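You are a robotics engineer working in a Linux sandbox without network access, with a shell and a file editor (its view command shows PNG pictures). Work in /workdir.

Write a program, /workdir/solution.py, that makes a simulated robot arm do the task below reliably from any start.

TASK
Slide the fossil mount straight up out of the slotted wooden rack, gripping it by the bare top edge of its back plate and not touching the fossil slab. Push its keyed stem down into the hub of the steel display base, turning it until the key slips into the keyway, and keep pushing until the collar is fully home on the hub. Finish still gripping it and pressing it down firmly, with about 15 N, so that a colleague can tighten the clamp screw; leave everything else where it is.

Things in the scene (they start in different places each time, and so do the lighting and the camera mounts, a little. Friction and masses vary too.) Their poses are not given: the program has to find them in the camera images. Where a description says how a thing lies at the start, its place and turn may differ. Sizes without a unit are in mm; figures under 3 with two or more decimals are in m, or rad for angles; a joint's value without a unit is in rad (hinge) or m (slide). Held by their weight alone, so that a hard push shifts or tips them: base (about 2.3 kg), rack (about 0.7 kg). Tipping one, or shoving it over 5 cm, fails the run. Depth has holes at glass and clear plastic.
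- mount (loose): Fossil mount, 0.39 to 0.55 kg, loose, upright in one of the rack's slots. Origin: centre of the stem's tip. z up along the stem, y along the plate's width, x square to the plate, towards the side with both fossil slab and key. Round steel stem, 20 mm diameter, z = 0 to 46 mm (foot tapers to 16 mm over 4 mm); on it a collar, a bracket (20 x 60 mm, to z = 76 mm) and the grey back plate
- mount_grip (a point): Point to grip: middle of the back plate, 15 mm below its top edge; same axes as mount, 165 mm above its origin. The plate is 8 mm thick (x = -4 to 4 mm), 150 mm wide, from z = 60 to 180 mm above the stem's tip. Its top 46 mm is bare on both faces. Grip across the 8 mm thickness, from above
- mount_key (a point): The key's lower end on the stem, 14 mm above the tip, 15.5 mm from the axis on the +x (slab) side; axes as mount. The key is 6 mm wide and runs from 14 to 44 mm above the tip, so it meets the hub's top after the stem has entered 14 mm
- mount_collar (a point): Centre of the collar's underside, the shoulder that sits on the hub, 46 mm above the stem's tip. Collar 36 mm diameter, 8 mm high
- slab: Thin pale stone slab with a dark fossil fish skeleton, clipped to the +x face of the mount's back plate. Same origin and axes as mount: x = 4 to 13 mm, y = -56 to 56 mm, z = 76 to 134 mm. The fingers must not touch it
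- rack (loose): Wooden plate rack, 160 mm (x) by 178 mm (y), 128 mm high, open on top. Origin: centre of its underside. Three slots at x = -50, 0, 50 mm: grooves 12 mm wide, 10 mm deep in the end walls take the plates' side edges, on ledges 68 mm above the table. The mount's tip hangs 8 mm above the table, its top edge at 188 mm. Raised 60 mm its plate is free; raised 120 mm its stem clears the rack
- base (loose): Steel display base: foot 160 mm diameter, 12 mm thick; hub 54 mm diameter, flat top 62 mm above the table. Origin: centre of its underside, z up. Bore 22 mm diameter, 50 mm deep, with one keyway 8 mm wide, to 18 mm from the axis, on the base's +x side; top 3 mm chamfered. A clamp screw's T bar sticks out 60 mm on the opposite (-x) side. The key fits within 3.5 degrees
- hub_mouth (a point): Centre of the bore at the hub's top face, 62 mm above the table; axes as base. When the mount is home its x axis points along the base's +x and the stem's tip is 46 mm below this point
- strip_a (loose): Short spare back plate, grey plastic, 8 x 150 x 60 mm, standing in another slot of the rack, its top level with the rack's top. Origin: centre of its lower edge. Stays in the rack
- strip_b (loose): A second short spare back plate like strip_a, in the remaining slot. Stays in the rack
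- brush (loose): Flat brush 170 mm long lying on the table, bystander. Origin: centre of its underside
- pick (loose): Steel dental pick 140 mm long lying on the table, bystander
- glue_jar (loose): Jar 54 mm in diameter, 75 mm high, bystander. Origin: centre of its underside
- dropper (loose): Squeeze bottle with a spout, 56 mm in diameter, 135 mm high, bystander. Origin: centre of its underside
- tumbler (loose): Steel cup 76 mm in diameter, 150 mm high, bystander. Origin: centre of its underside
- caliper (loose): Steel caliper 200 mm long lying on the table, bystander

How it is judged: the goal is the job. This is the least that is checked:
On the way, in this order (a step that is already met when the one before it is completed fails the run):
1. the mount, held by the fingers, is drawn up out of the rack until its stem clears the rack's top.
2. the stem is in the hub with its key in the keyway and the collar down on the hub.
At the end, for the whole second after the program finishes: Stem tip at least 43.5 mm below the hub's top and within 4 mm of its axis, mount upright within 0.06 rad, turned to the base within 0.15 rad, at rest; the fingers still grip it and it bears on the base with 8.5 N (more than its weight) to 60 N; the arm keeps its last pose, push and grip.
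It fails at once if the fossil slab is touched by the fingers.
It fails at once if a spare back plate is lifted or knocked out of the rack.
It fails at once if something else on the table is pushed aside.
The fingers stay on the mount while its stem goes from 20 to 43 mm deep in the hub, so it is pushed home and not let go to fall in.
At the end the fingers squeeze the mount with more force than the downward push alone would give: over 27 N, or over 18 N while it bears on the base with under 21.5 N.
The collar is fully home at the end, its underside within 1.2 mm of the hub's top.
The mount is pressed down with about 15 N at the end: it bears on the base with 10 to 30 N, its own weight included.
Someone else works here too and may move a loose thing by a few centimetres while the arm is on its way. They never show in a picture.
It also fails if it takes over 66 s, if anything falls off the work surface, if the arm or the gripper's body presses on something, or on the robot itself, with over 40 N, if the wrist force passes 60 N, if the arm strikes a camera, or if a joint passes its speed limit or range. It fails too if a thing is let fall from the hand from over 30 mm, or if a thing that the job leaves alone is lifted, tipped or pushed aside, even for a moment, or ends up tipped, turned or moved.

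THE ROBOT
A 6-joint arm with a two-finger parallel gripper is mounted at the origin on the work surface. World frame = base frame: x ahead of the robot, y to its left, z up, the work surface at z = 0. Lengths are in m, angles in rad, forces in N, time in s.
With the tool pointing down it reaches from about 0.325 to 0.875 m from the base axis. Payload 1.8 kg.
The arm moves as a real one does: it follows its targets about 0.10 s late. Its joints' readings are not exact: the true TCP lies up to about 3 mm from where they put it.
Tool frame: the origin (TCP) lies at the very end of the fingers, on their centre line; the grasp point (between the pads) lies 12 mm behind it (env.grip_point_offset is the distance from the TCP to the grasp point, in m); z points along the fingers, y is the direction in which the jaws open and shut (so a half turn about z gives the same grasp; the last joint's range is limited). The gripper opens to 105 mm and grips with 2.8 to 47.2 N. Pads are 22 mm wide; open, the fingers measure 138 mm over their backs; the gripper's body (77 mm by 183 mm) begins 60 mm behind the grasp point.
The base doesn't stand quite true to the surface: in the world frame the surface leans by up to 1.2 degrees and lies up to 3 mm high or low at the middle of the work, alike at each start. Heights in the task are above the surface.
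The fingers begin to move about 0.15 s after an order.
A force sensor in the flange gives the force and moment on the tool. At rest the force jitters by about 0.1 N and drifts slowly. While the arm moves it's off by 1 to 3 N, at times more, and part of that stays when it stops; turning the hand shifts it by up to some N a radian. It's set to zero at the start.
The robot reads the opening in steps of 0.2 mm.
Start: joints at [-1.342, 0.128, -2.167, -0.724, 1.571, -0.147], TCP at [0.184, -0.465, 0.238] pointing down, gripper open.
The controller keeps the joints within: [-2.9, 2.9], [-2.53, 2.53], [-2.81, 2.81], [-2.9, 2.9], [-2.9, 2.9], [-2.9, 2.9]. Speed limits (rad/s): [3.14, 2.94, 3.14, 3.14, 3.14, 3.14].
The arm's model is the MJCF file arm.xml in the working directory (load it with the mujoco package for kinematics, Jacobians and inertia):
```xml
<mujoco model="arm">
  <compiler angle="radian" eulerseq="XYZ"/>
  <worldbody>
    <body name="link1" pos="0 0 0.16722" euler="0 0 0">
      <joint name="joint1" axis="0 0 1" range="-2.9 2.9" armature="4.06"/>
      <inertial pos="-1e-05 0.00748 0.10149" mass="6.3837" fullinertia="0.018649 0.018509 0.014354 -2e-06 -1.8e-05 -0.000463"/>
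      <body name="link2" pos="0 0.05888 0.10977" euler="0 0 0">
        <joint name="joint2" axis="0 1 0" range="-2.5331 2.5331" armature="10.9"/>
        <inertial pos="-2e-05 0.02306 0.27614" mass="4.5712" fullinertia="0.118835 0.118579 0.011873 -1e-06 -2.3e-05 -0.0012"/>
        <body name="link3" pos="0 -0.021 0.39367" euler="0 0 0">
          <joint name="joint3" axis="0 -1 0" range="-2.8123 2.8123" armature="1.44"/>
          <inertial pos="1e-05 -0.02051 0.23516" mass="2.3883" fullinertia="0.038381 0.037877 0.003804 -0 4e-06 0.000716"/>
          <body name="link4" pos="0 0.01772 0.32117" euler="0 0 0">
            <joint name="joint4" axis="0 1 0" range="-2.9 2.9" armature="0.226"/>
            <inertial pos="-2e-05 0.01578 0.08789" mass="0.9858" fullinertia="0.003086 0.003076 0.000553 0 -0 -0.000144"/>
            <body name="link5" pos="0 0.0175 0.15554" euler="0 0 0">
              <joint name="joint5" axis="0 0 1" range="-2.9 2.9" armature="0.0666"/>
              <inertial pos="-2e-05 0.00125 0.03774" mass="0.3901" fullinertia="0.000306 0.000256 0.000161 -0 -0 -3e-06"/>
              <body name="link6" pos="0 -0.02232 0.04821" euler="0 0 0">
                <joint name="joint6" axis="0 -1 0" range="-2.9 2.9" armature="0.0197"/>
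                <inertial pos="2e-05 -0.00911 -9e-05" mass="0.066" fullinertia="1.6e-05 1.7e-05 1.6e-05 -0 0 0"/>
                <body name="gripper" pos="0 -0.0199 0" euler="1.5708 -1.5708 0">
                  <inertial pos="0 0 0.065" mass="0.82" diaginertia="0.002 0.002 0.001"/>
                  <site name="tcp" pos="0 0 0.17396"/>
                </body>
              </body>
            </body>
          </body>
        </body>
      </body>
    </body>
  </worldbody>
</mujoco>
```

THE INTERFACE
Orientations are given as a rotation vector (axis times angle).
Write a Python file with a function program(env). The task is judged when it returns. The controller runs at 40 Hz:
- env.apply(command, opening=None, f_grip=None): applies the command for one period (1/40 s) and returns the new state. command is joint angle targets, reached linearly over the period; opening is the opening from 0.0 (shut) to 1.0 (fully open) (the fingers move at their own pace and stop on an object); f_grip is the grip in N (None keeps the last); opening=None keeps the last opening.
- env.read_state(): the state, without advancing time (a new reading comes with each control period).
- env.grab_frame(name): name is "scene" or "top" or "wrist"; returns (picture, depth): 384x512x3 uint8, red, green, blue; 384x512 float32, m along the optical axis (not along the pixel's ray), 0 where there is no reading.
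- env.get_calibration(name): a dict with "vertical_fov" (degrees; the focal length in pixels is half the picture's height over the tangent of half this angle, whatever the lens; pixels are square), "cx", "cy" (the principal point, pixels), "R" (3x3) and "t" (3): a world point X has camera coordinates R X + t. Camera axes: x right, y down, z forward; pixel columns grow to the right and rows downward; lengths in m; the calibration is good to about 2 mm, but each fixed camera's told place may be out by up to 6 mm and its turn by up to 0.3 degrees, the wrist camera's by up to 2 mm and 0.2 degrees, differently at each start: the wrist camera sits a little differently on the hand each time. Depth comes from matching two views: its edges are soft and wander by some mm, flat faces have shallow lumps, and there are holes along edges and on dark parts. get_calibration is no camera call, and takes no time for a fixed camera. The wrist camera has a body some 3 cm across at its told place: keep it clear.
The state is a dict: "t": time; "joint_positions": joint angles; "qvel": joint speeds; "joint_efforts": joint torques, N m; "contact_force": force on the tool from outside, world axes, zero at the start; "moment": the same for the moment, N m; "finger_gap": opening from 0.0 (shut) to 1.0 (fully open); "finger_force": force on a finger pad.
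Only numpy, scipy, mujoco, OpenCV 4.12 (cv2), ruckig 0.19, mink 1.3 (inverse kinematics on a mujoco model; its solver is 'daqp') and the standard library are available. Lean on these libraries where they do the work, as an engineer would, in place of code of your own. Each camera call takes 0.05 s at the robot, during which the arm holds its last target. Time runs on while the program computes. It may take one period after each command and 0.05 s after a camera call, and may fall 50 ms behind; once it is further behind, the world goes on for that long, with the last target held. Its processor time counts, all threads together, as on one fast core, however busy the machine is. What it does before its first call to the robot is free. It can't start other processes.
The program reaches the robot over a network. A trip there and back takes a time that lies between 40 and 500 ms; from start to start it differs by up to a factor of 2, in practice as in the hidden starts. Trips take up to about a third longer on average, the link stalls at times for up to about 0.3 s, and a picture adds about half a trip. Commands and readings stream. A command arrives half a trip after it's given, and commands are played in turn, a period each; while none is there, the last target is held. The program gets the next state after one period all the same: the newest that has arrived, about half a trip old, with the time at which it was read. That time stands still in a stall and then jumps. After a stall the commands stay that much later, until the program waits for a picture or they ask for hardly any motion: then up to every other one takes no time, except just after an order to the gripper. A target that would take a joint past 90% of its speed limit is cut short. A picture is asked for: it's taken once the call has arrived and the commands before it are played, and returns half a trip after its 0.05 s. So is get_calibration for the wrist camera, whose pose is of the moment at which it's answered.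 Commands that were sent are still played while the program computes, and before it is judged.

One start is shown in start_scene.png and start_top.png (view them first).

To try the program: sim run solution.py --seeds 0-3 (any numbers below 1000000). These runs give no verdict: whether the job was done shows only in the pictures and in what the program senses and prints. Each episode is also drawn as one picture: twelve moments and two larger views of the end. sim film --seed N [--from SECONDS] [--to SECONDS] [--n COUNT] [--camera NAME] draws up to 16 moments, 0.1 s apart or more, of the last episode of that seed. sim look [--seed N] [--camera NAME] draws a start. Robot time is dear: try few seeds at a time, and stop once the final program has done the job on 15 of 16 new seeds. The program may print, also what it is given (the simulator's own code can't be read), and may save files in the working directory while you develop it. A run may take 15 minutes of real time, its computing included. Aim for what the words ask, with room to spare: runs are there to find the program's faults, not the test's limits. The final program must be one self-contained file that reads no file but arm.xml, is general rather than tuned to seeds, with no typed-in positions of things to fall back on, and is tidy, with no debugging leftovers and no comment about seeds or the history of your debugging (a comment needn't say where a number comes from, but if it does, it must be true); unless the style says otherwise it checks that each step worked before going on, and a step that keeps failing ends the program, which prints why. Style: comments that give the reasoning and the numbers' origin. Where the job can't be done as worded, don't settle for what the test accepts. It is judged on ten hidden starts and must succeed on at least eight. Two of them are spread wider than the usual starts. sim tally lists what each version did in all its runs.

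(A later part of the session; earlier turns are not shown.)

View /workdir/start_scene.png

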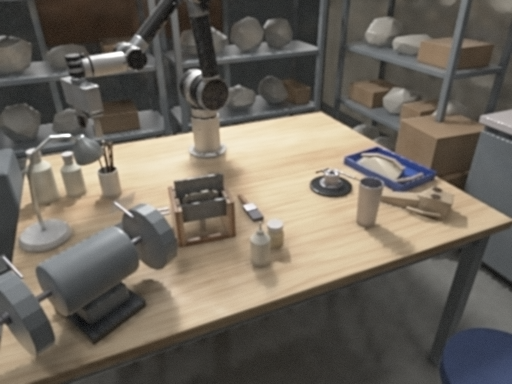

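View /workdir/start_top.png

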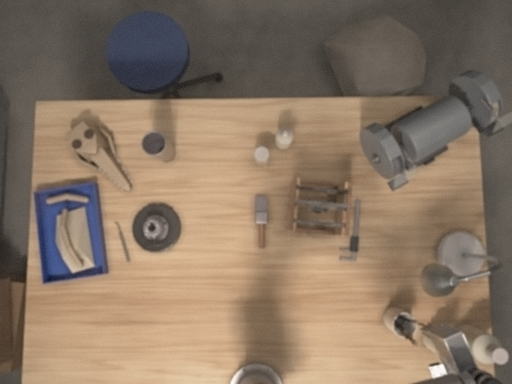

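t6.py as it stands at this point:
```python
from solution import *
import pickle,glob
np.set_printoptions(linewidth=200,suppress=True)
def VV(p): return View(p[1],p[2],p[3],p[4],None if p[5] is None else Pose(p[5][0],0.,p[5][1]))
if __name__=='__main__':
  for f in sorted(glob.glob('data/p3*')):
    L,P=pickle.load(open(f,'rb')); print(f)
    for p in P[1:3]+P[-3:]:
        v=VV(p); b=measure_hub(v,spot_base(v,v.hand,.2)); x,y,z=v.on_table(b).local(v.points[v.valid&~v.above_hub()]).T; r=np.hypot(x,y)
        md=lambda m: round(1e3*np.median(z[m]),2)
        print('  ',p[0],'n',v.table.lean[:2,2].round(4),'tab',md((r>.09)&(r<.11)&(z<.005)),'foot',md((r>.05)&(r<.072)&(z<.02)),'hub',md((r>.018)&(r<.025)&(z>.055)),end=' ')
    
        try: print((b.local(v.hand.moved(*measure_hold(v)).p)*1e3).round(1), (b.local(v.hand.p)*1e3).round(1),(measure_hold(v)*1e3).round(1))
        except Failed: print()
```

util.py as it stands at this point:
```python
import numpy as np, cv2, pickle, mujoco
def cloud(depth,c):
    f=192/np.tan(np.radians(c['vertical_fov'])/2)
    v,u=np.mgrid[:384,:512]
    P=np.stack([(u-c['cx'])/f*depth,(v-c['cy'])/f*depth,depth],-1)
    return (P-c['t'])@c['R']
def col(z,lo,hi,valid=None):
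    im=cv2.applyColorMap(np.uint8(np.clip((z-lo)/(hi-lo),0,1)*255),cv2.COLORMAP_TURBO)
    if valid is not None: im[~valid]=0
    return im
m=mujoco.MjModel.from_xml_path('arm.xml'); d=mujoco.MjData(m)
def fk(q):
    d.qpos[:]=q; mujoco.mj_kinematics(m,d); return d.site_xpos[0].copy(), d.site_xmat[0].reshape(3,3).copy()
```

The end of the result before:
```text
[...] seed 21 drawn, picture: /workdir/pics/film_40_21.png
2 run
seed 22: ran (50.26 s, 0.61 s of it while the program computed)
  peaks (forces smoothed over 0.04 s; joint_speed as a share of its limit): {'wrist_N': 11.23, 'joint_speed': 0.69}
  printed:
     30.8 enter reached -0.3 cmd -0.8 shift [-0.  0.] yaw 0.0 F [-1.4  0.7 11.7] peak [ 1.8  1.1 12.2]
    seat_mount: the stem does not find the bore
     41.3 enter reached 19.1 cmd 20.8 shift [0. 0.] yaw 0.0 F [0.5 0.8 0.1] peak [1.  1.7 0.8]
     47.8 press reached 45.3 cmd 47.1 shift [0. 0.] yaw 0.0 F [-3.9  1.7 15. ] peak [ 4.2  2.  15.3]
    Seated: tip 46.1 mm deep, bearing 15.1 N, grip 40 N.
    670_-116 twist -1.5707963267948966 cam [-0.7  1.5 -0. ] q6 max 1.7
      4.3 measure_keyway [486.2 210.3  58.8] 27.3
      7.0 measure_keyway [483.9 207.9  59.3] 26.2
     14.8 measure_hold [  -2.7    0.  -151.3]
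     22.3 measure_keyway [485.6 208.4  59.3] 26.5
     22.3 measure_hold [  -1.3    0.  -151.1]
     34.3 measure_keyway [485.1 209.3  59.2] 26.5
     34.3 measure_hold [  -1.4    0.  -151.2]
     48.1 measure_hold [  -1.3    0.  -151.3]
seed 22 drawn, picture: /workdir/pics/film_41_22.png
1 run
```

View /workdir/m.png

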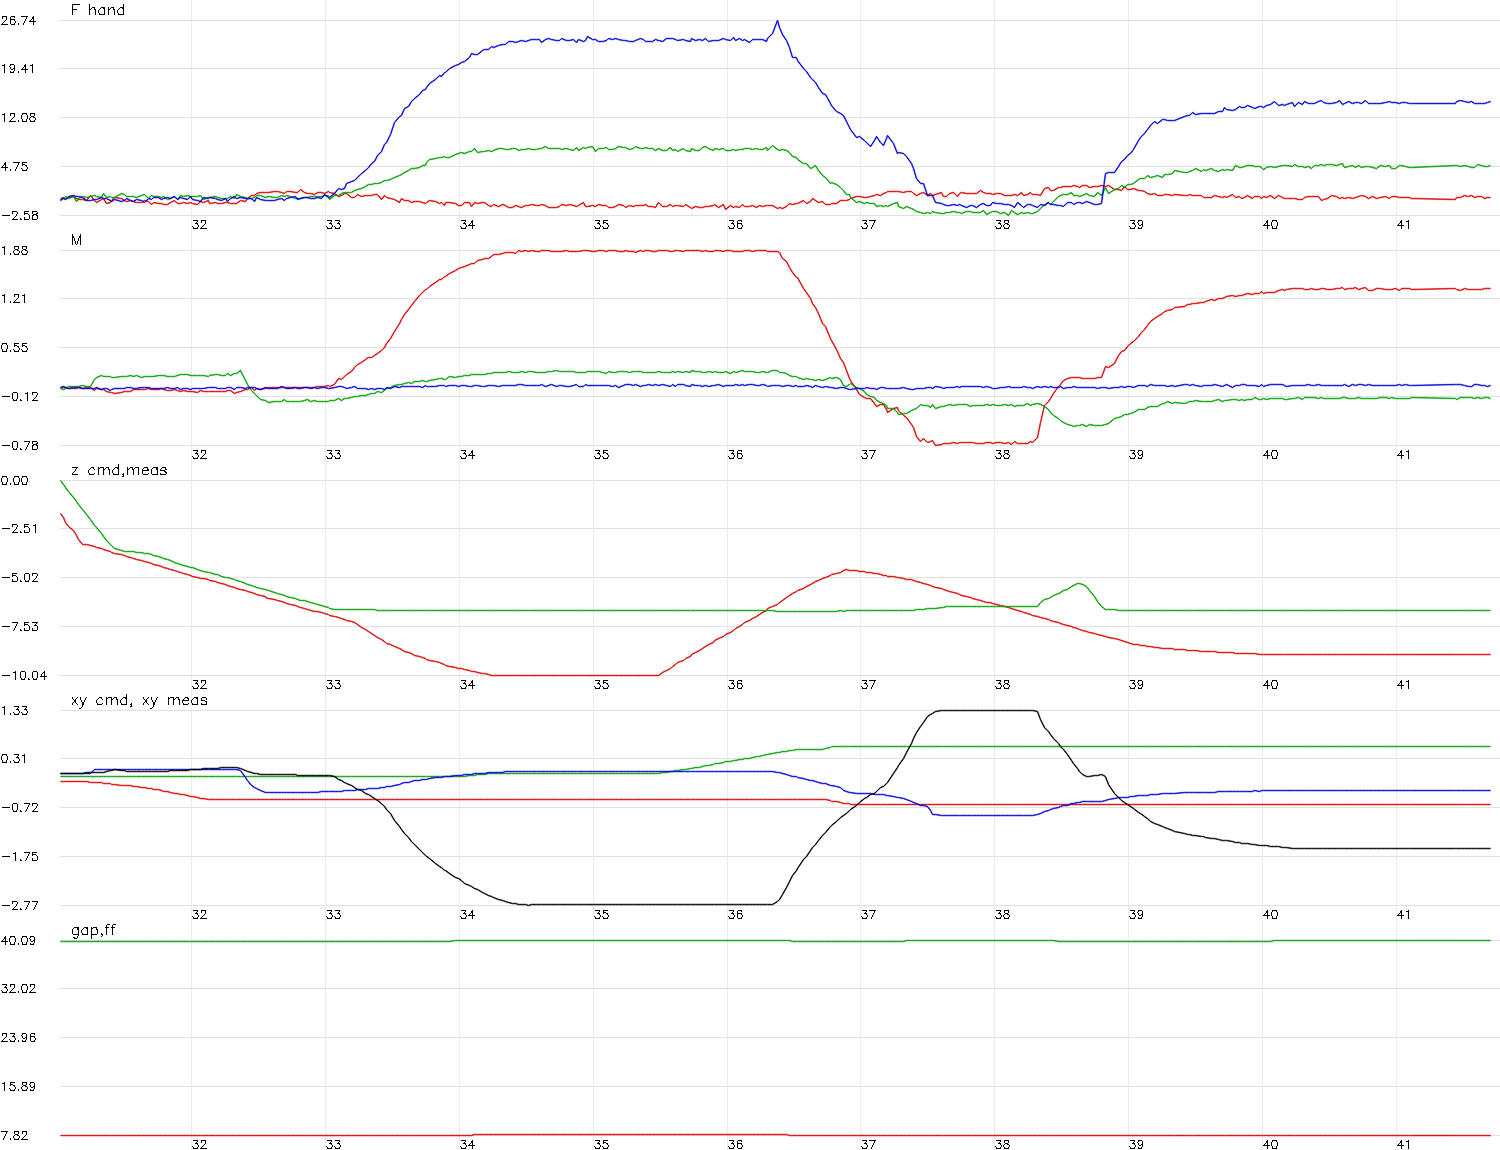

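```bash
cd /workdir; sed -n '/^class Insertion/,$p' solution.py; awk 'length>110' solution.py; sim run solution.py --seeds 300-307 | grep -v drawn
```

```text
class Insertion:
    """Pushes the stem into the hub by feel, one control period at a time.

    The loop has some 0.3 s of delay and the arm on the hub is 5 to 10 N/mm stiff (both
    measured). The gains keep gain x stiffness x delay at about 0.5 or less, which is stable.
    """

    DOWN_GAIN = 0.00017     # m/s per N
    SIDE_GAIN = 0.0006      # m/s per N; sideways the stem is only 2 to 3 N/mm stiff (measured)
    SIDE_DEADBAND = 1.5     # N, so as not to chase the sensor's error
    SEATED_DEADBAND = 6.0   # N; side load on a seated collar is harmless, and chasing it upsets the push
    TURN_GAIN = 0.25        # rad/s per N m; a binding key gives up to 0.4 N m (measured)
    TURN_DEADBAND = 0.04    # N m, twice the sensor's jitter (measured)
    MAX_LEAD = 0.003        # of the target over the last reading: bounds a bump however slow the link
    ENTRY_FORCE = 6.0       # enough to slide down the chamfer, too little to shift the 2.3 kg base

    def __init__(self, arm, hub, hand_for_tip, hold):
        self.arm, self.hub, self.hand_for_tip, self.hold = arm, hub, hand_for_tip, hold
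        self.depth, self.shift, self.yaw = self.reached(), np.zeros(2), 0.0
        # Zeroed with the mount hanging free, the sensor reads what the base bears, weight included.
        arm.wait(0.3)
        self.zero, self.zero_moment = arm.force(), arm.moment()

    def reached(self):
        """The tip's depth below the hub's top by the joints: good to about 1.5 mm (measured)."""
        return -self.hub.local(self.arm.hand().moved(*self.hold).p)[2]

    def force(self, periods=3):
        return (self.arm.force(periods) - self.zero) @ self.hub.R

    def _step(self, push, free_speed):
        """One period: head for a bearing force of `push`, or go down at `free_speed` if clear."""
        if self.arm.link_stalled():     # acting on stale forces would overshoot
            self.arm.wait(DT)
            return
        force = self.force()
        torque = (self.arm.moment(3) - self.zero_moment) @ self.hub.R[:, 2]
        # Give way to the bore's wall and the keyway's flanks, or the stem binds and drags the base.
        deadband = self.SEATED_DEADBAND if self.depth > HOME_DEPTH - 0.002 else self.SIDE_DEADBAND
        self.shift += self.SIDE_GAIN * np.clip(beyond(force[:2], deadband), -5, 5) * DT
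        self.yaw += self.TURN_GAIN * beyond(torque, self.TURN_DEADBAND) * DT
        if force[2] > TOUCH_FORCE:
            self.depth += self.DOWN_GAIN * (push - force[2]) * DT
        elif self.depth < self.reached() + self.MAX_LEAD:
            self.depth += free_speed * DT
        else:
            self.depth += 0.001 * DT    # creep on, in case a joint is merely stuck
        self.arm.step_to(self.hand_for_tip(self.hub.moved(*self.shift, -self.depth, self.yaw)))

    def enter(self):
        """Go down until the key is 5 mm into the keyway, turning to and fro while it is blocked."""
        # The key fits in a 7 degree window. At 8 degrees a second the loop's delay carries it
        # about 3 degrees past the window's edge, so it stops near the middle. One second one
        # way and two back cover far more than the camera's 1 degree of scatter (measured).
        rate, periods = np.radians(8) * DT, round(1 / DT)
        sweep = deque([rate] * periods + [-rate] * 2 * periods)
        blocked = 0.0
        for _ in range(round(14 / DT)):
            reached = self.reached()
            if reached > KEY_DEPTH + 0.005:
                return
            if self.force()[2] > TOUCH_FORCE and reached > KEY_DEPTH - 0.004:
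                if not sweep:
                    raise Failed("the key does not find the keyway")
                self.yaw += sweep.popleft()
            elif self.force()[2] > TOUCH_FORCE:
                blocked += DT
                if blocked > 3:     # time enough to yield the 6 mm that taper and chamfer can catch
                    break
            self._step(self.ENTRY_FORCE, 0.007)
        raise Failed("the stem does not find the bore")

    def press(self):
        """Push on until the collar is down and the base bears PRESS_FORCE with the arm at rest."""
        deadline = self.arm.state["t"] + 16
        while self.arm.state["t"] < deadline:
            if self.reached() > HOME_DEPTH + 0.006:
                raise Failed("the collar did not meet the hub")
            if self.force()[2] < PRESS_FORCE - 1.5:
                # Slow for the last 4 mm, so that the collar lands softly.
                self._step(PRESS_FORCE, 0.009 if self.depth < HOME_DEPTH - 0.004 else 0.002)
                continue
            self.arm.wait(0.75)
            if self.pressing():
                return
            # Joint friction hides small retreats, so trimming a push downwards only hunts.
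            # If it is too hard, unload well and come at it from below again.
            if self.force()[2] > PRESS_FORCE:
                while self.force()[2] > PRESS_FORCE - 3 and self.arm.state["t"] < deadline:
                    self._step(0.0, 0.0)
        raise Failed("the push does not settle")

    def pressing(self):
        return abs(self.force(10)[2] - PRESS_FORCE) < PRESS_TOLERANCE


# ---------------------------------------------------------------------------- the job

class Job:
    """The steps, and what is known so far of the table, the rack, the hub and the grip."""

    def __init__(self, env):
        self.env, self.arm = env, Arm(env)
        self.table = self.rack = self.hub = None
        self.height_error = None    # in the camera's reading of the mount's height above the table
        self.twist = None   # the hand's yaw less the mount's: a quarter turn either way
        self.hold = np.array([0, 0, env.grip_point_offset - GRIP_HEIGHT])   # the tip, in the hand

    def run(self):
        attempt(self.survey)
        attempt(self.calibrate_on_base)
        attempt(self.take_mount, tries=4)
        attempt(self.seat_mount)

    def hand_for_tip(self, tip):
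        return tip.moved(yaw=self.twist).moved(*-self.hold)

    def survey(self):
        view = View(*self.env.grab_frame("top"), self.env.get_calibration("top"))
        self.table = view.table
        reach = self.table.moved(x=MIDDLE_OF_REACH)
        self.rack = spot_rack(view, reach, 0.55)
        self.hub = spot_base(view, reach, 0.55)

    def calibrate_on_base(self):
        """Measure the base with the hand turned both ways.

        An error in the camera's place turns with the hand, so half the difference between
        the two results is that error: up to 3 mm (measured), against 1 mm of play in the bore.
        """
        arm = self.arm
        arm.rise_to(TRAVEL_HEIGHT, self.table)
        above = self.table.moved(*self.table.local(self.hub.p)[:2])
        above = above.moved(yaw=wrist_angle(above) + np.pi / 2)
        arm.swing(above.moved(z=TRAVEL_HEIGHT))
        arm.line(above.moved(z=0.25))   # about the height from which the stem is aimed later
        hubs = []
        for count in range(4):
            if count:
                arm.swing(arm.target.moved(yaw=np.pi))
            view = arm.look()
            self.hub = spot_base(view, self.hub, 0.2)
            hubs.append(measure_keyway(view, measure_hub(view, self.hub)))
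            # A big difference may mean that someone moved the base in between, so it is
            # believed only once a further half turn repeats the look before.
            if (count >= 1 and hubs[-1].sideways_to(hubs[-2]) < 0.007
                    or count >= 2 and hubs[-1].sideways_to(hubs[-3]) < 0.002):
                break
        else:
            raise Failed("the base keeps moving")
        self.table = view.table
        self.hub = Pose((hubs[-1].p + hubs[-2].p) / 2, hubs[-1].yaw, hubs[-1].lean)
        arm.camera_shift = view.hand.R.T @ (self.hub.p - hubs[-1].p) * [1, 1, 0]

    def find_mount(self):
        """Look at the rack slantwise, for the mount's place and the way its slab faces."""
        arm = self.arm
        arm.rise_to(TRAVEL_HEIGHT, self.table)
        hand = min((self.rack.moved(yaw=quarter) for quarter in (np.pi / 2, -np.pi / 2)),
                   key=lambda pose: abs(wrist_angle(pose)))
        # The camera sits at (0.071, 0.019) in the hand, by its calibration. This puts it level
        # with the plates' middle and 0.11 to the side: at least 60 mm off the nearest slot.
        arm.swing(hand.moved(-0.06, 0.09, TRAVEL_HEIGHT))
        view = arm.look()
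        self.rack = spot_rack(view, self.rack, 0.2)
        return face_the_slab(view, measure_top_edge(view, self.rack))

    def straddle(self, mount):
        """Bring the open fingers down on either side of the plate; return its final pose."""
        arm = self.arm
        # Of the two grips, take the one that leaves the last joint most room at rack and base.
        self.twist = min((np.pi / 2, -np.pi / 2), key=lambda twist: max(
            abs(wrist_angle(pose.moved(yaw=twist))) for pose in (mount, self.hub)))
        arm.set_gap(0.052)  # 22 mm to spare on each side
        hand = self.hand_for_tip(mount)
        arm.swing(hand.moved(z=TRAVEL_HEIGHT - self.table.local(hand.p)[2]))
        for _ in range(3):
            arm.line(self.hand_for_tip(mount).moved(z=0.055))   # fingertips 28 mm above the edge
            expected, mount = mount, measure_top_edge(arm.look(), mount)
            if expected.sideways_to(mount) < 0.008:
                break
        else:
            raise Failed("the rack keeps moving")
        arm.wait(0.1)
        arm.line(self.hand_for_tip(mount), 0.06, arm.force(4), force_limit=8)
        view = arm.look()
        tip = view.hand.moved(*measure_hold(view))  # fails unless the plate is between the fingers
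        self.height_error = view.table.local(tip.p)[2] - (RACKED_TOP - PLATE_TOP)
        return mount

    def take_mount(self):
        arm = self.arm
        seat = self.hand_for_tip(self.straddle(self.find_mount()))
        arm.wait(0.2)
        empty = arm.force(8)
        try:
            arm.grip_plate()
            # Sticking joints swerve the hand by 4 mm at a brisk start (measured), and the
            # grooves have 2 mm of play, so set off gently. The plate is free after 60 mm.
            # The mount weighs at most 5.4 N, so 11 N means that the 7 N rack is coming along.
            arm.line(seat.moved(z=0.005), 0.012)
            arm.line(seat.moved(z=0.070), 0.05, empty, force_limit=11)
        except Failed:
            arm.line(seat, 0.03)
            arm.set_gap(0.052)
            arm.wait(0.8)
            raise
        arm.rise_to(CARRY_HEIGHT - self.hold[2], self.table, 0.15)

    def aim(self):
        """Hang the stem just above the hub, with hub and hold measured from there."""
        arm = self.arm
        # Hanging 25 mm towards the keyway, the plate leaves the T bar in sight on either grip,
        # and is still over the base's own foot, clear of whatever stands nearby.
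        for _ in range(3):
            vantage = self.hub.moved(x=0.025)
            if arm.target.sideways_to(vantage) > 0.1:
                arm.swing(self.hand_for_tip(vantage.moved(z=CARRY_HEIGHT - HUB_TOP)))
            arm.line(self.hand_for_tip(vantage.moved(z=0.035)))
            view = arm.look()
            expected, self.hub = self.hub, spot_base(view, self.hub, 0.2).moved(z=HUB_TOP)
            if expected.sideways_to(self.hub) < 0.012:
                break
        else:
            raise Failed("the base keeps moving")
        self.hub = measure_keyway(view, measure_hub(view, self.hub))
        self.hold = measure_hold(view)

        # One more look as late as can be, in case the base is moved at the last moment.
        arm.line(self.hand_for_tip(self.hub.moved(z=0.008)), 0.08)
        expected, self.hub = self.hub, measure_hub(arm.look(), self.hub)
        if expected.sideways_to(self.hub) > 0.004:
            raise Failed("the base moved under the stem")
        arm.line(self.hand_for_tip(self.hub.moved(z=0.005)), 0.03)
        arm.wait(0.3)

    def seat_mount(self):
        arm = self.arm
        if not arm.gripping_plate():
            raise Failed("the mount is no longer in the fingers")
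        # After a failed try, draw the stem out of the hub before moving it sideways.
        arm.rise_to(HUB_TOP + 0.035 - self.hold[2], self.table, 0.04)
        self.aim()
        insertion = Insertion(arm, self.hub, self.hand_for_tip, self.hold)
        insertion.enter()
        insertion.press()

        # Plate and base in one picture give the depth even if the plate has slipped in the fingers.
        # The depth camera's scale puts that out by up to 1.3 mm (measured), but by just as much
        # in the rack, where the plate stood at a known height only 8 mm lower.
        view = arm.look()
        tip = view.hand.moved(*measure_hold(view)).moved(z=-self.height_error)
        tip = measure_hub(view, self.hub).local(tip.p)
        if -tip[2] < HOME_DEPTH - HOME_TOLERANCE or np.linalg.norm(tip[:2]) > 0.006:
            raise Failed(f"the collar is not home: the tip is {-tip[2] * 1000:.1f} mm deep")
        arm.wait(0.3)
        if not insertion.pressing():
            insertion.press()
        if not arm.gripping_plate():
            raise Failed("the grip has slackened")
        print(f"Seated: tip {-tip[2] * 1000:.1f} mm deep, bearing {insertion.force(10)[2]:.1f} N, "
              f"grip {arm.state['finger_force']:.0f} N.")


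def program(env):
    try:
        Job(env).run()
    except Failed as why:
        print(f"Stopped: {why}.")
seed 300: ran (43.73 s, 0.79 s of it while the program computed)
  peaks (forces smoothed over 0.04 s; joint_speed as a share of its limit): {'wrist_N': 13.63, 'joint_speed': 0.69}; upsets: ['base was moved 15 mm at 22.7 s']
  printed:
    seat_mount: the base's rim is not where it was
    Seated: tip 46.2 mm deep, bearing 17.0 N, grip 40 N.
seed 301: ran (40.34 s, 0.68 s of it while the program computed)
  peaks (forces smoothed over 0.04 s; joint_speed as a share of its limit): {'wrist_N': 11.44, 'joint_speed': 0.69}; upsets: ['base was moved 23 mm at 4.0 s']
  printed:
    Seated: tip 46.4 mm deep, bearing 14.7 N, grip 40 N.
seed 302: ran (39.27 s, 0.52 s of it while the program computed)
  peaks (forces smoothed over 0.04 s; joint_speed as a share of its limit): {'wrist_N': 11.6, 'joint_speed': 0.69}; upsets: ['base was moved 35 mm at 4.0 s']
  printed:
    Seated: tip 45.8 mm deep, bearing 14.7 N, grip 40 N.
seed 303: ran (39.05 s, 0.45 s of it while the program computed)
  peaks (forces smoothed over 0.04 s; joint_speed as a share of its limit): {'wrist_N': 11.87, 'joint_speed': 0.69}
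  printed:
    Seated: tip 46.2 mm deep, bearing 15.0 N, grip 40 N.
seed 304: ran (37.46 s, 0.56 s of it while the program computed)
  peaks (forces smoothed over 0.04 s; joint_speed as a share of its limit): {'wrist_N': 11.77, 'joint_speed': 0.69}
  printed:
    Seated: tip 46.1 mm deep, bearing 14.7 N, grip 40 N.
seed 305: ran (39.2 s, 0.4 s of it while the program computed)
  peaks (forces smoothed over 0.04 s; joint_speed as a share of its limit): {'wrist_N': 10.46, 'joint_speed': 0.69}; upsets: ['base was moved 32 mm at 3.7 s']
  printed:
    Seated: tip 46.0 mm deep, bearing 14.6 N, grip 40 N.
seed 306: ran (39.0 s, 0.37 s of it while the program computed)
  peaks (forces smoothed over 0.04 s; joint_speed as a share of its limit): {'wrist_N': 12.3, 'joint_speed': 0.69}; upsets: ['base was moved 31 mm at 3.9 s']
  printed:
    Seated: tip 46.3 mm deep, bearing 15.6 N, grip 40 N.
seed 307: ran (41.14 s, 0.54 s of it while the program computed)
  peaks (forces smoothed over 0.04 s; joint_speed as a share of its limit): {'wrist_N': 11.73, 'joint_speed': 0.69}
  printed:
    Seated: tip 46.3 mm deep, bearing 14.7 N, grip 40 N.
8 run
```

```bash
cd /workdir; sim run solution.py --seeds 308-315 | grep -v drawn; sim tally | tail -8; python - <<'E'
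import cv2,numpy as np,glob
T=[]
for s in range(300,316):
    im=cv2.imread(glob.glob(f'pics/film_*_{s}.png')[0]); T.append(cv2.resize(im[675:],(800,300),interpolation=cv2.INTER_AREA))
for k,n in ((0,'m.png'),(8,'m2.png')): cv2.imwrite(n,np.vstack([np.hstack(T[i:i+2]) for i in range(k,k+8,2)]))
E
```

View /workdir/m.png

View /workdir/m2.png

```text
seed 308: ran (39.27 s, 0.53 s of it while the program computed)
  peaks (forces smoothed over 0.04 s; joint_speed as a share of its limit): {'wrist_N': 11.74, 'joint_speed': 0.69}; upsets: ['base was moved 21 mm at 4.1 s']
  printed:
    Seated: tip 46.0 mm deep, bearing 14.8 N, grip 40 N.
seed 309: ran (40.46 s, 0.53 s of it while the program computed)
  peaks (forces smoothed over 0.04 s; joint_speed as a share of its limit): {'wrist_N': 13.27, 'joint_speed': 0.69}
  printed:
    Seated: tip 46.0 mm deep, bearing 16.8 N, grip 40 N.
seed 310: ran (39.45 s, 0.81 s of it while the program computed)
  peaks (forces smoothed over 0.04 s; joint_speed as a share of its limit): {'wrist_N': 13.07, 'joint_speed': 0.69}
  printed:
    Seated: tip 46.4 mm deep, bearing 15.1 N, grip 40 N.
seed 311: ran (39.82 s, 0.67 s of it while the program computed)
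  peaks (forces smoothed over 0.04 s; joint_speed as a share of its limit): {'wrist_N': 13.62, 'joint_speed': 0.69}
  printed:
    Seated: tip 46.0 mm deep, bearing 17.8 N, grip 40 N.
seed 312: ran (38.45 s, 0.42 s of it while the program computed)
  peaks (forces smoothed over 0.04 s; joint_speed as a share of its limit): {'wrist_N': 11.55, 'joint_speed': 0.69}
  printed:
    Seated: tip 45.8 mm deep, bearing 14.9 N, grip 40 N.
seed 313: ran (39.5 s, 0.41 s of it while the program computed)
  peaks (forces smoothed over 0.04 s; joint_speed as a share of its limit): {'wrist_N': 11.45, 'joint_speed': 0.69}; upsets: ['base was moved 16 mm at 3.2 s']
  printed:
    Seated: tip 46.3 mm deep, bearing 14.8 N, grip 40 N.
seed 314: ran (44.79 s, 0.6 s of it while the program computed)
  peaks (forces smoothed over 0.04 s; joint_speed as a share of its limit): {'wrist_N': 11.7, 'joint_speed': 0.69}; upsets: ['base was moved 18 mm at 25.2 s']
  printed:
    seat_mount: the base moved under the stem
    Seated: tip 46.1 mm deep, bearing 16.1 N, grip 40 N.
seed 315: ran (40.47 s, 0.43 s of it while the program computed)
  peaks (forces smoothed over 0.04 s; joint_speed as a share of its limit): {'wrist_N': 13.26, 'joint_speed': 0.69}
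  printed:
    Seated: tip 46.1 mm deep, bearing 17.1 N, grip 40 N.
8 run
version 10, inj_a.py: 2 runs, on seeds 10-11; peak wrist force 15 N, highest fall 0 mm, largest shift of a thing to be left alone 2 mm
version 11, solution.py: 6 runs, on seeds 100-105; peak wrist force 24 N, highest fall 0 mm, largest shift of a thing to be left alone 2 mm
version 12, test.py: 2 runs, on seeds 100,102; peak wrist force 25 N, highest fall 0 mm, largest shift of a thing to be left alone 1 mm
version 13, test.py: 2 runs, on seeds 100,204; peak wrist force 12 N, highest fall 0 mm, largest shift of a thing to be left alone 1 mm
version 14, solution.py: 8 runs, on seeds 200-207; peak wrist force 19 N, highest fall 0 mm, largest shift of a thing to be left alone 2 mm
version 15, inj_a.py: 2 runs, on seeds 20-21; peak wrist force 24 N, highest fall 0 mm, largest shift of a thing to be left alone 2 mm
version 16, inj_b.py: 1 runs, on seeds 22; peak wrist force 11 N, highest fall 0 mm, largest shift of a thing to be left alone 0 mm
version 17, solution.py as it stands: 16 runs, on seeds 300-315; peak wrist force 14 N, highest fall 0 mm, largest shift of a thing to be left alone 2 mm
```

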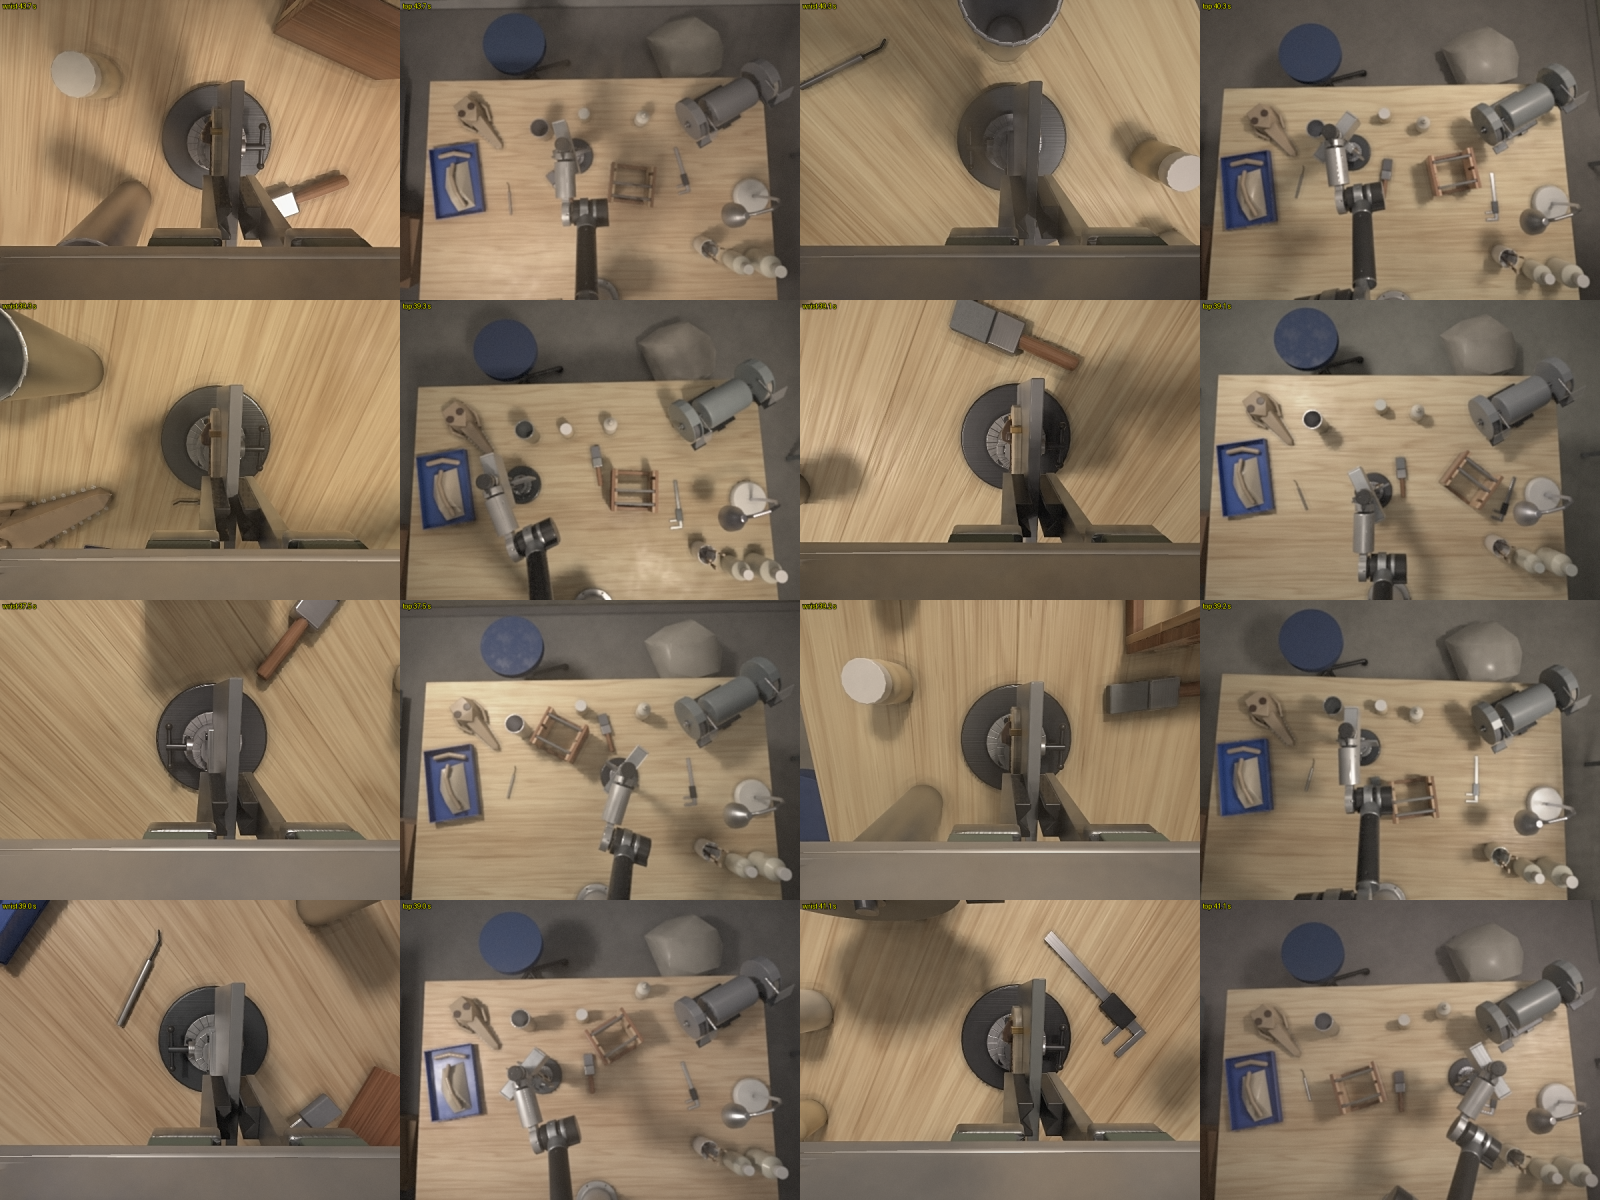

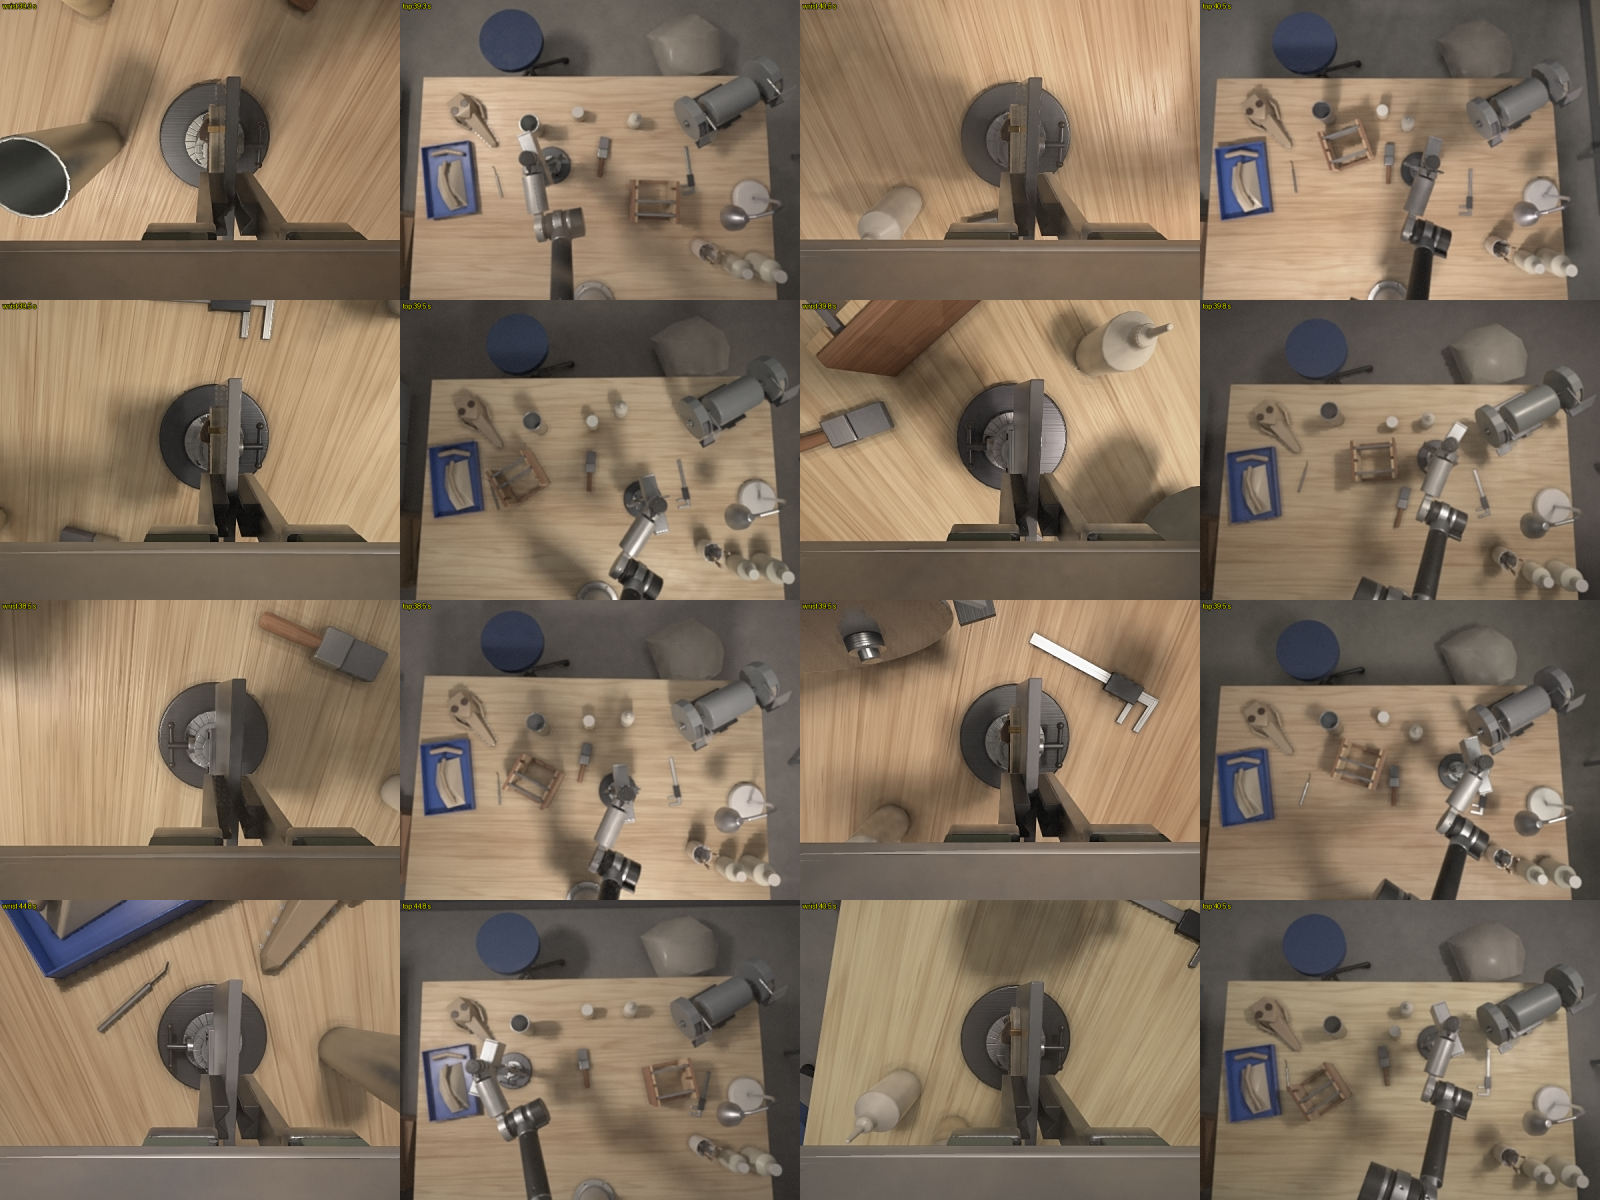

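```bash
cd /workdir; sim tally; cat > t8.py <<'E'
from t6 import *
from util import fk
for f in sorted(glob.glob('data/p3*')):
    L,P=pickle.load(open(f,'rb')); t=np.array([l[2]['t'] for l in L]); ff=np.array([l[2]['finger_force'] for l in L]); F=np.array([l[2]['contact_force'] for l in L])
    i=np.argmax(ff>20); R=fk(L[i][1])[1]; d=(F-F[i-25:i-12].mean(0))@R
    v=VV([p for p in P if p[0]<t[i]][-1]); x,y,z=v.hand.local(v.points[v.valid]).T; m=(abs(y)<.009)&(abs(z-.027)<.003)&(x>.025)&(x<.06)
    print(f,'close peak',np.abs(d[i-3:i+8]).max(0).round(1),'lift peak',np.abs(d[i+30:i+110]).max(0).round(1),'plate y',round(1e3*np.percentile(y[m],[2,98]).mean(),1))
E
python t8.py
```

```text
versions 1-5: 13 runs
version 6, inj_a.py: 1 runs, on seeds 7; peak wrist force 12 N, highest fall 0 mm, largest shift of a thing to be left alone 0 mm
version 7, inj_b.py: 1 runs, on seeds 8; peak wrist force 13 N, highest fall 0 mm, largest shift of a thing to be left alone 0 mm
version 8, inj_c.py: 1 runs, on seeds 9; peak wrist force 12 N, highest fall 0 mm, largest shift of a thing to be left alone 0 mm
version 9, inj_a.py: 2 runs, on seeds 10-11; peak wrist force 15 N, highest fall 0 mm, largest shift of a thing to be left alone 2 mm
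version 10, inj_a.py: 2 runs, on seeds 10-11; peak wrist force 15 N, highest fall 0 mm, largest shift of a thing to be left alone 2 mm
version 11, solution.py: 6 runs, on seeds 100-105; peak wrist force 24 N, highest fall 0 mm, largest shift of a thing to be left alone 2 mm
version 12, test.py: 2 runs, on seeds 100,102; peak wrist force 25 N, highest fall 0 mm, largest shift of a thing to be left alone 1 mm
version 13, test.py: 2 runs, on seeds 100,204; peak wrist force 12 N, highest fall 0 mm, largest shift of a thing to be left alone 1 mm
version 14, solution.py: 8 runs, on seeds 200-207; peak wrist force 19 N, highest fall 0 mm, largest shift of a thing to be left alone 2 mm
version 15, inj_a.py: 2 runs, on seeds 20-21; peak wrist force 24 N, highest fall 0 mm, largest shift of a thing to be left alone 2 mm
version 16, inj_b.py: 1 runs, on seeds 22; peak wrist force 11 N, highest fall 0 mm, largest shift of a thing to be left alone 0 mm
version 17, solution.py as it stands: 16 runs, on seeds 300-315; peak wrist force 14 N, highest fall 0 mm, largest shift of a thing to be left alone 2 mm
data/p3_484_202.pkl close peak [1.5 2.  1. ] lift peak [1.1 1.2 6.9] plate y 0.1
data/p3_485_300.pkl close peak [1.2 2.6 2.2] lift peak [1.2 1.6 6.7] plate y 0.2
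data/p3_500_-338.pkl close peak [0.6 5.6 5.6] lift peak [1.3 1.4 6.1] plate y 0.7
data/p3_503_198.pkl close peak [1.5 7.8 4.4] lift peak [1.4 3.1 6.1] plate y -0.1
data/p3_505_-270.pkl close peak [1.8 3.6 2.1] lift peak [1.7 1.4 6.4] plate y -0.4
data/p3_510_208.pkl close peak [1.6 7.1 6.3] lift peak [1.6 3.4 6.6] plate y 1.0
data/p3_540_160.pkl close peak [0.5 2.3 1. ] lift peak [1.4 1.7 6.1] plate y 0.2
data/p3_545_-222.pkl close peak [0.8 5.5 4.2] lift peak [1.2 2.  5.6] plate y 0.8
data/p3_569_180.pkl close peak [1.5 3.1 3.7] lift peak [2.  1.  6.1] plate y 0.4
data/p3_570_185.pkl close peak [1.3 2.5 3.9] lift peak [1.9 1.4 6.4] plate y 0.4
data/p3_588_139.pkl close peak [2.3 6.6 4. ] lift peak [1.3 3.  6.1] plate y 0.6
data/p3_591_142.pkl close peak [ 1.8 11.   3.7] lift peak [1.  1.  6.1] plate y 0.7
data/p3_598_-274.pkl close peak [0.6 4.3 2.4] lift peak [1.9 4.5 6.2] plate y 0.5
data/p3_611_266.pkl close peak [ 1.9 11.   5.6] lift peak [1.3 2.8 5.6] plate y -0.1
data/p3_625_-185.pkl close peak [2.  5.2 4.1] lift peak [1.6 3.5 5.8] plate y 0.8
data/p3_654_136.pkl close peak [ 1.5 10.1  5.7] lift peak [1.1 1.3 4.9] plate y 0.3
data/p3_670_-116.pkl close peak [1.7 6.4 5.2] lift peak [2.  1.6 6.4] plate y 1.2
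```

```bash
cd /workdir; mkdir -p dev; mv common.py vision.py robot1.py probe*.py inj_*.py t[0-9].py test.py hooks.py util.py plot.py show.py z.py m.png m2.png data dev/; rm -rf __pycache__; ls; sim tally | tail -1
```

```text
arm.xml
dev
pics
solution.py
start_scene.png
start_top.png
version 17, solution.py as it stands: 16 runs, on seeds 300-315; peak wrist force 14 N, highest fall 0 mm, largest shift of a thing to be left alone 2 mm
```

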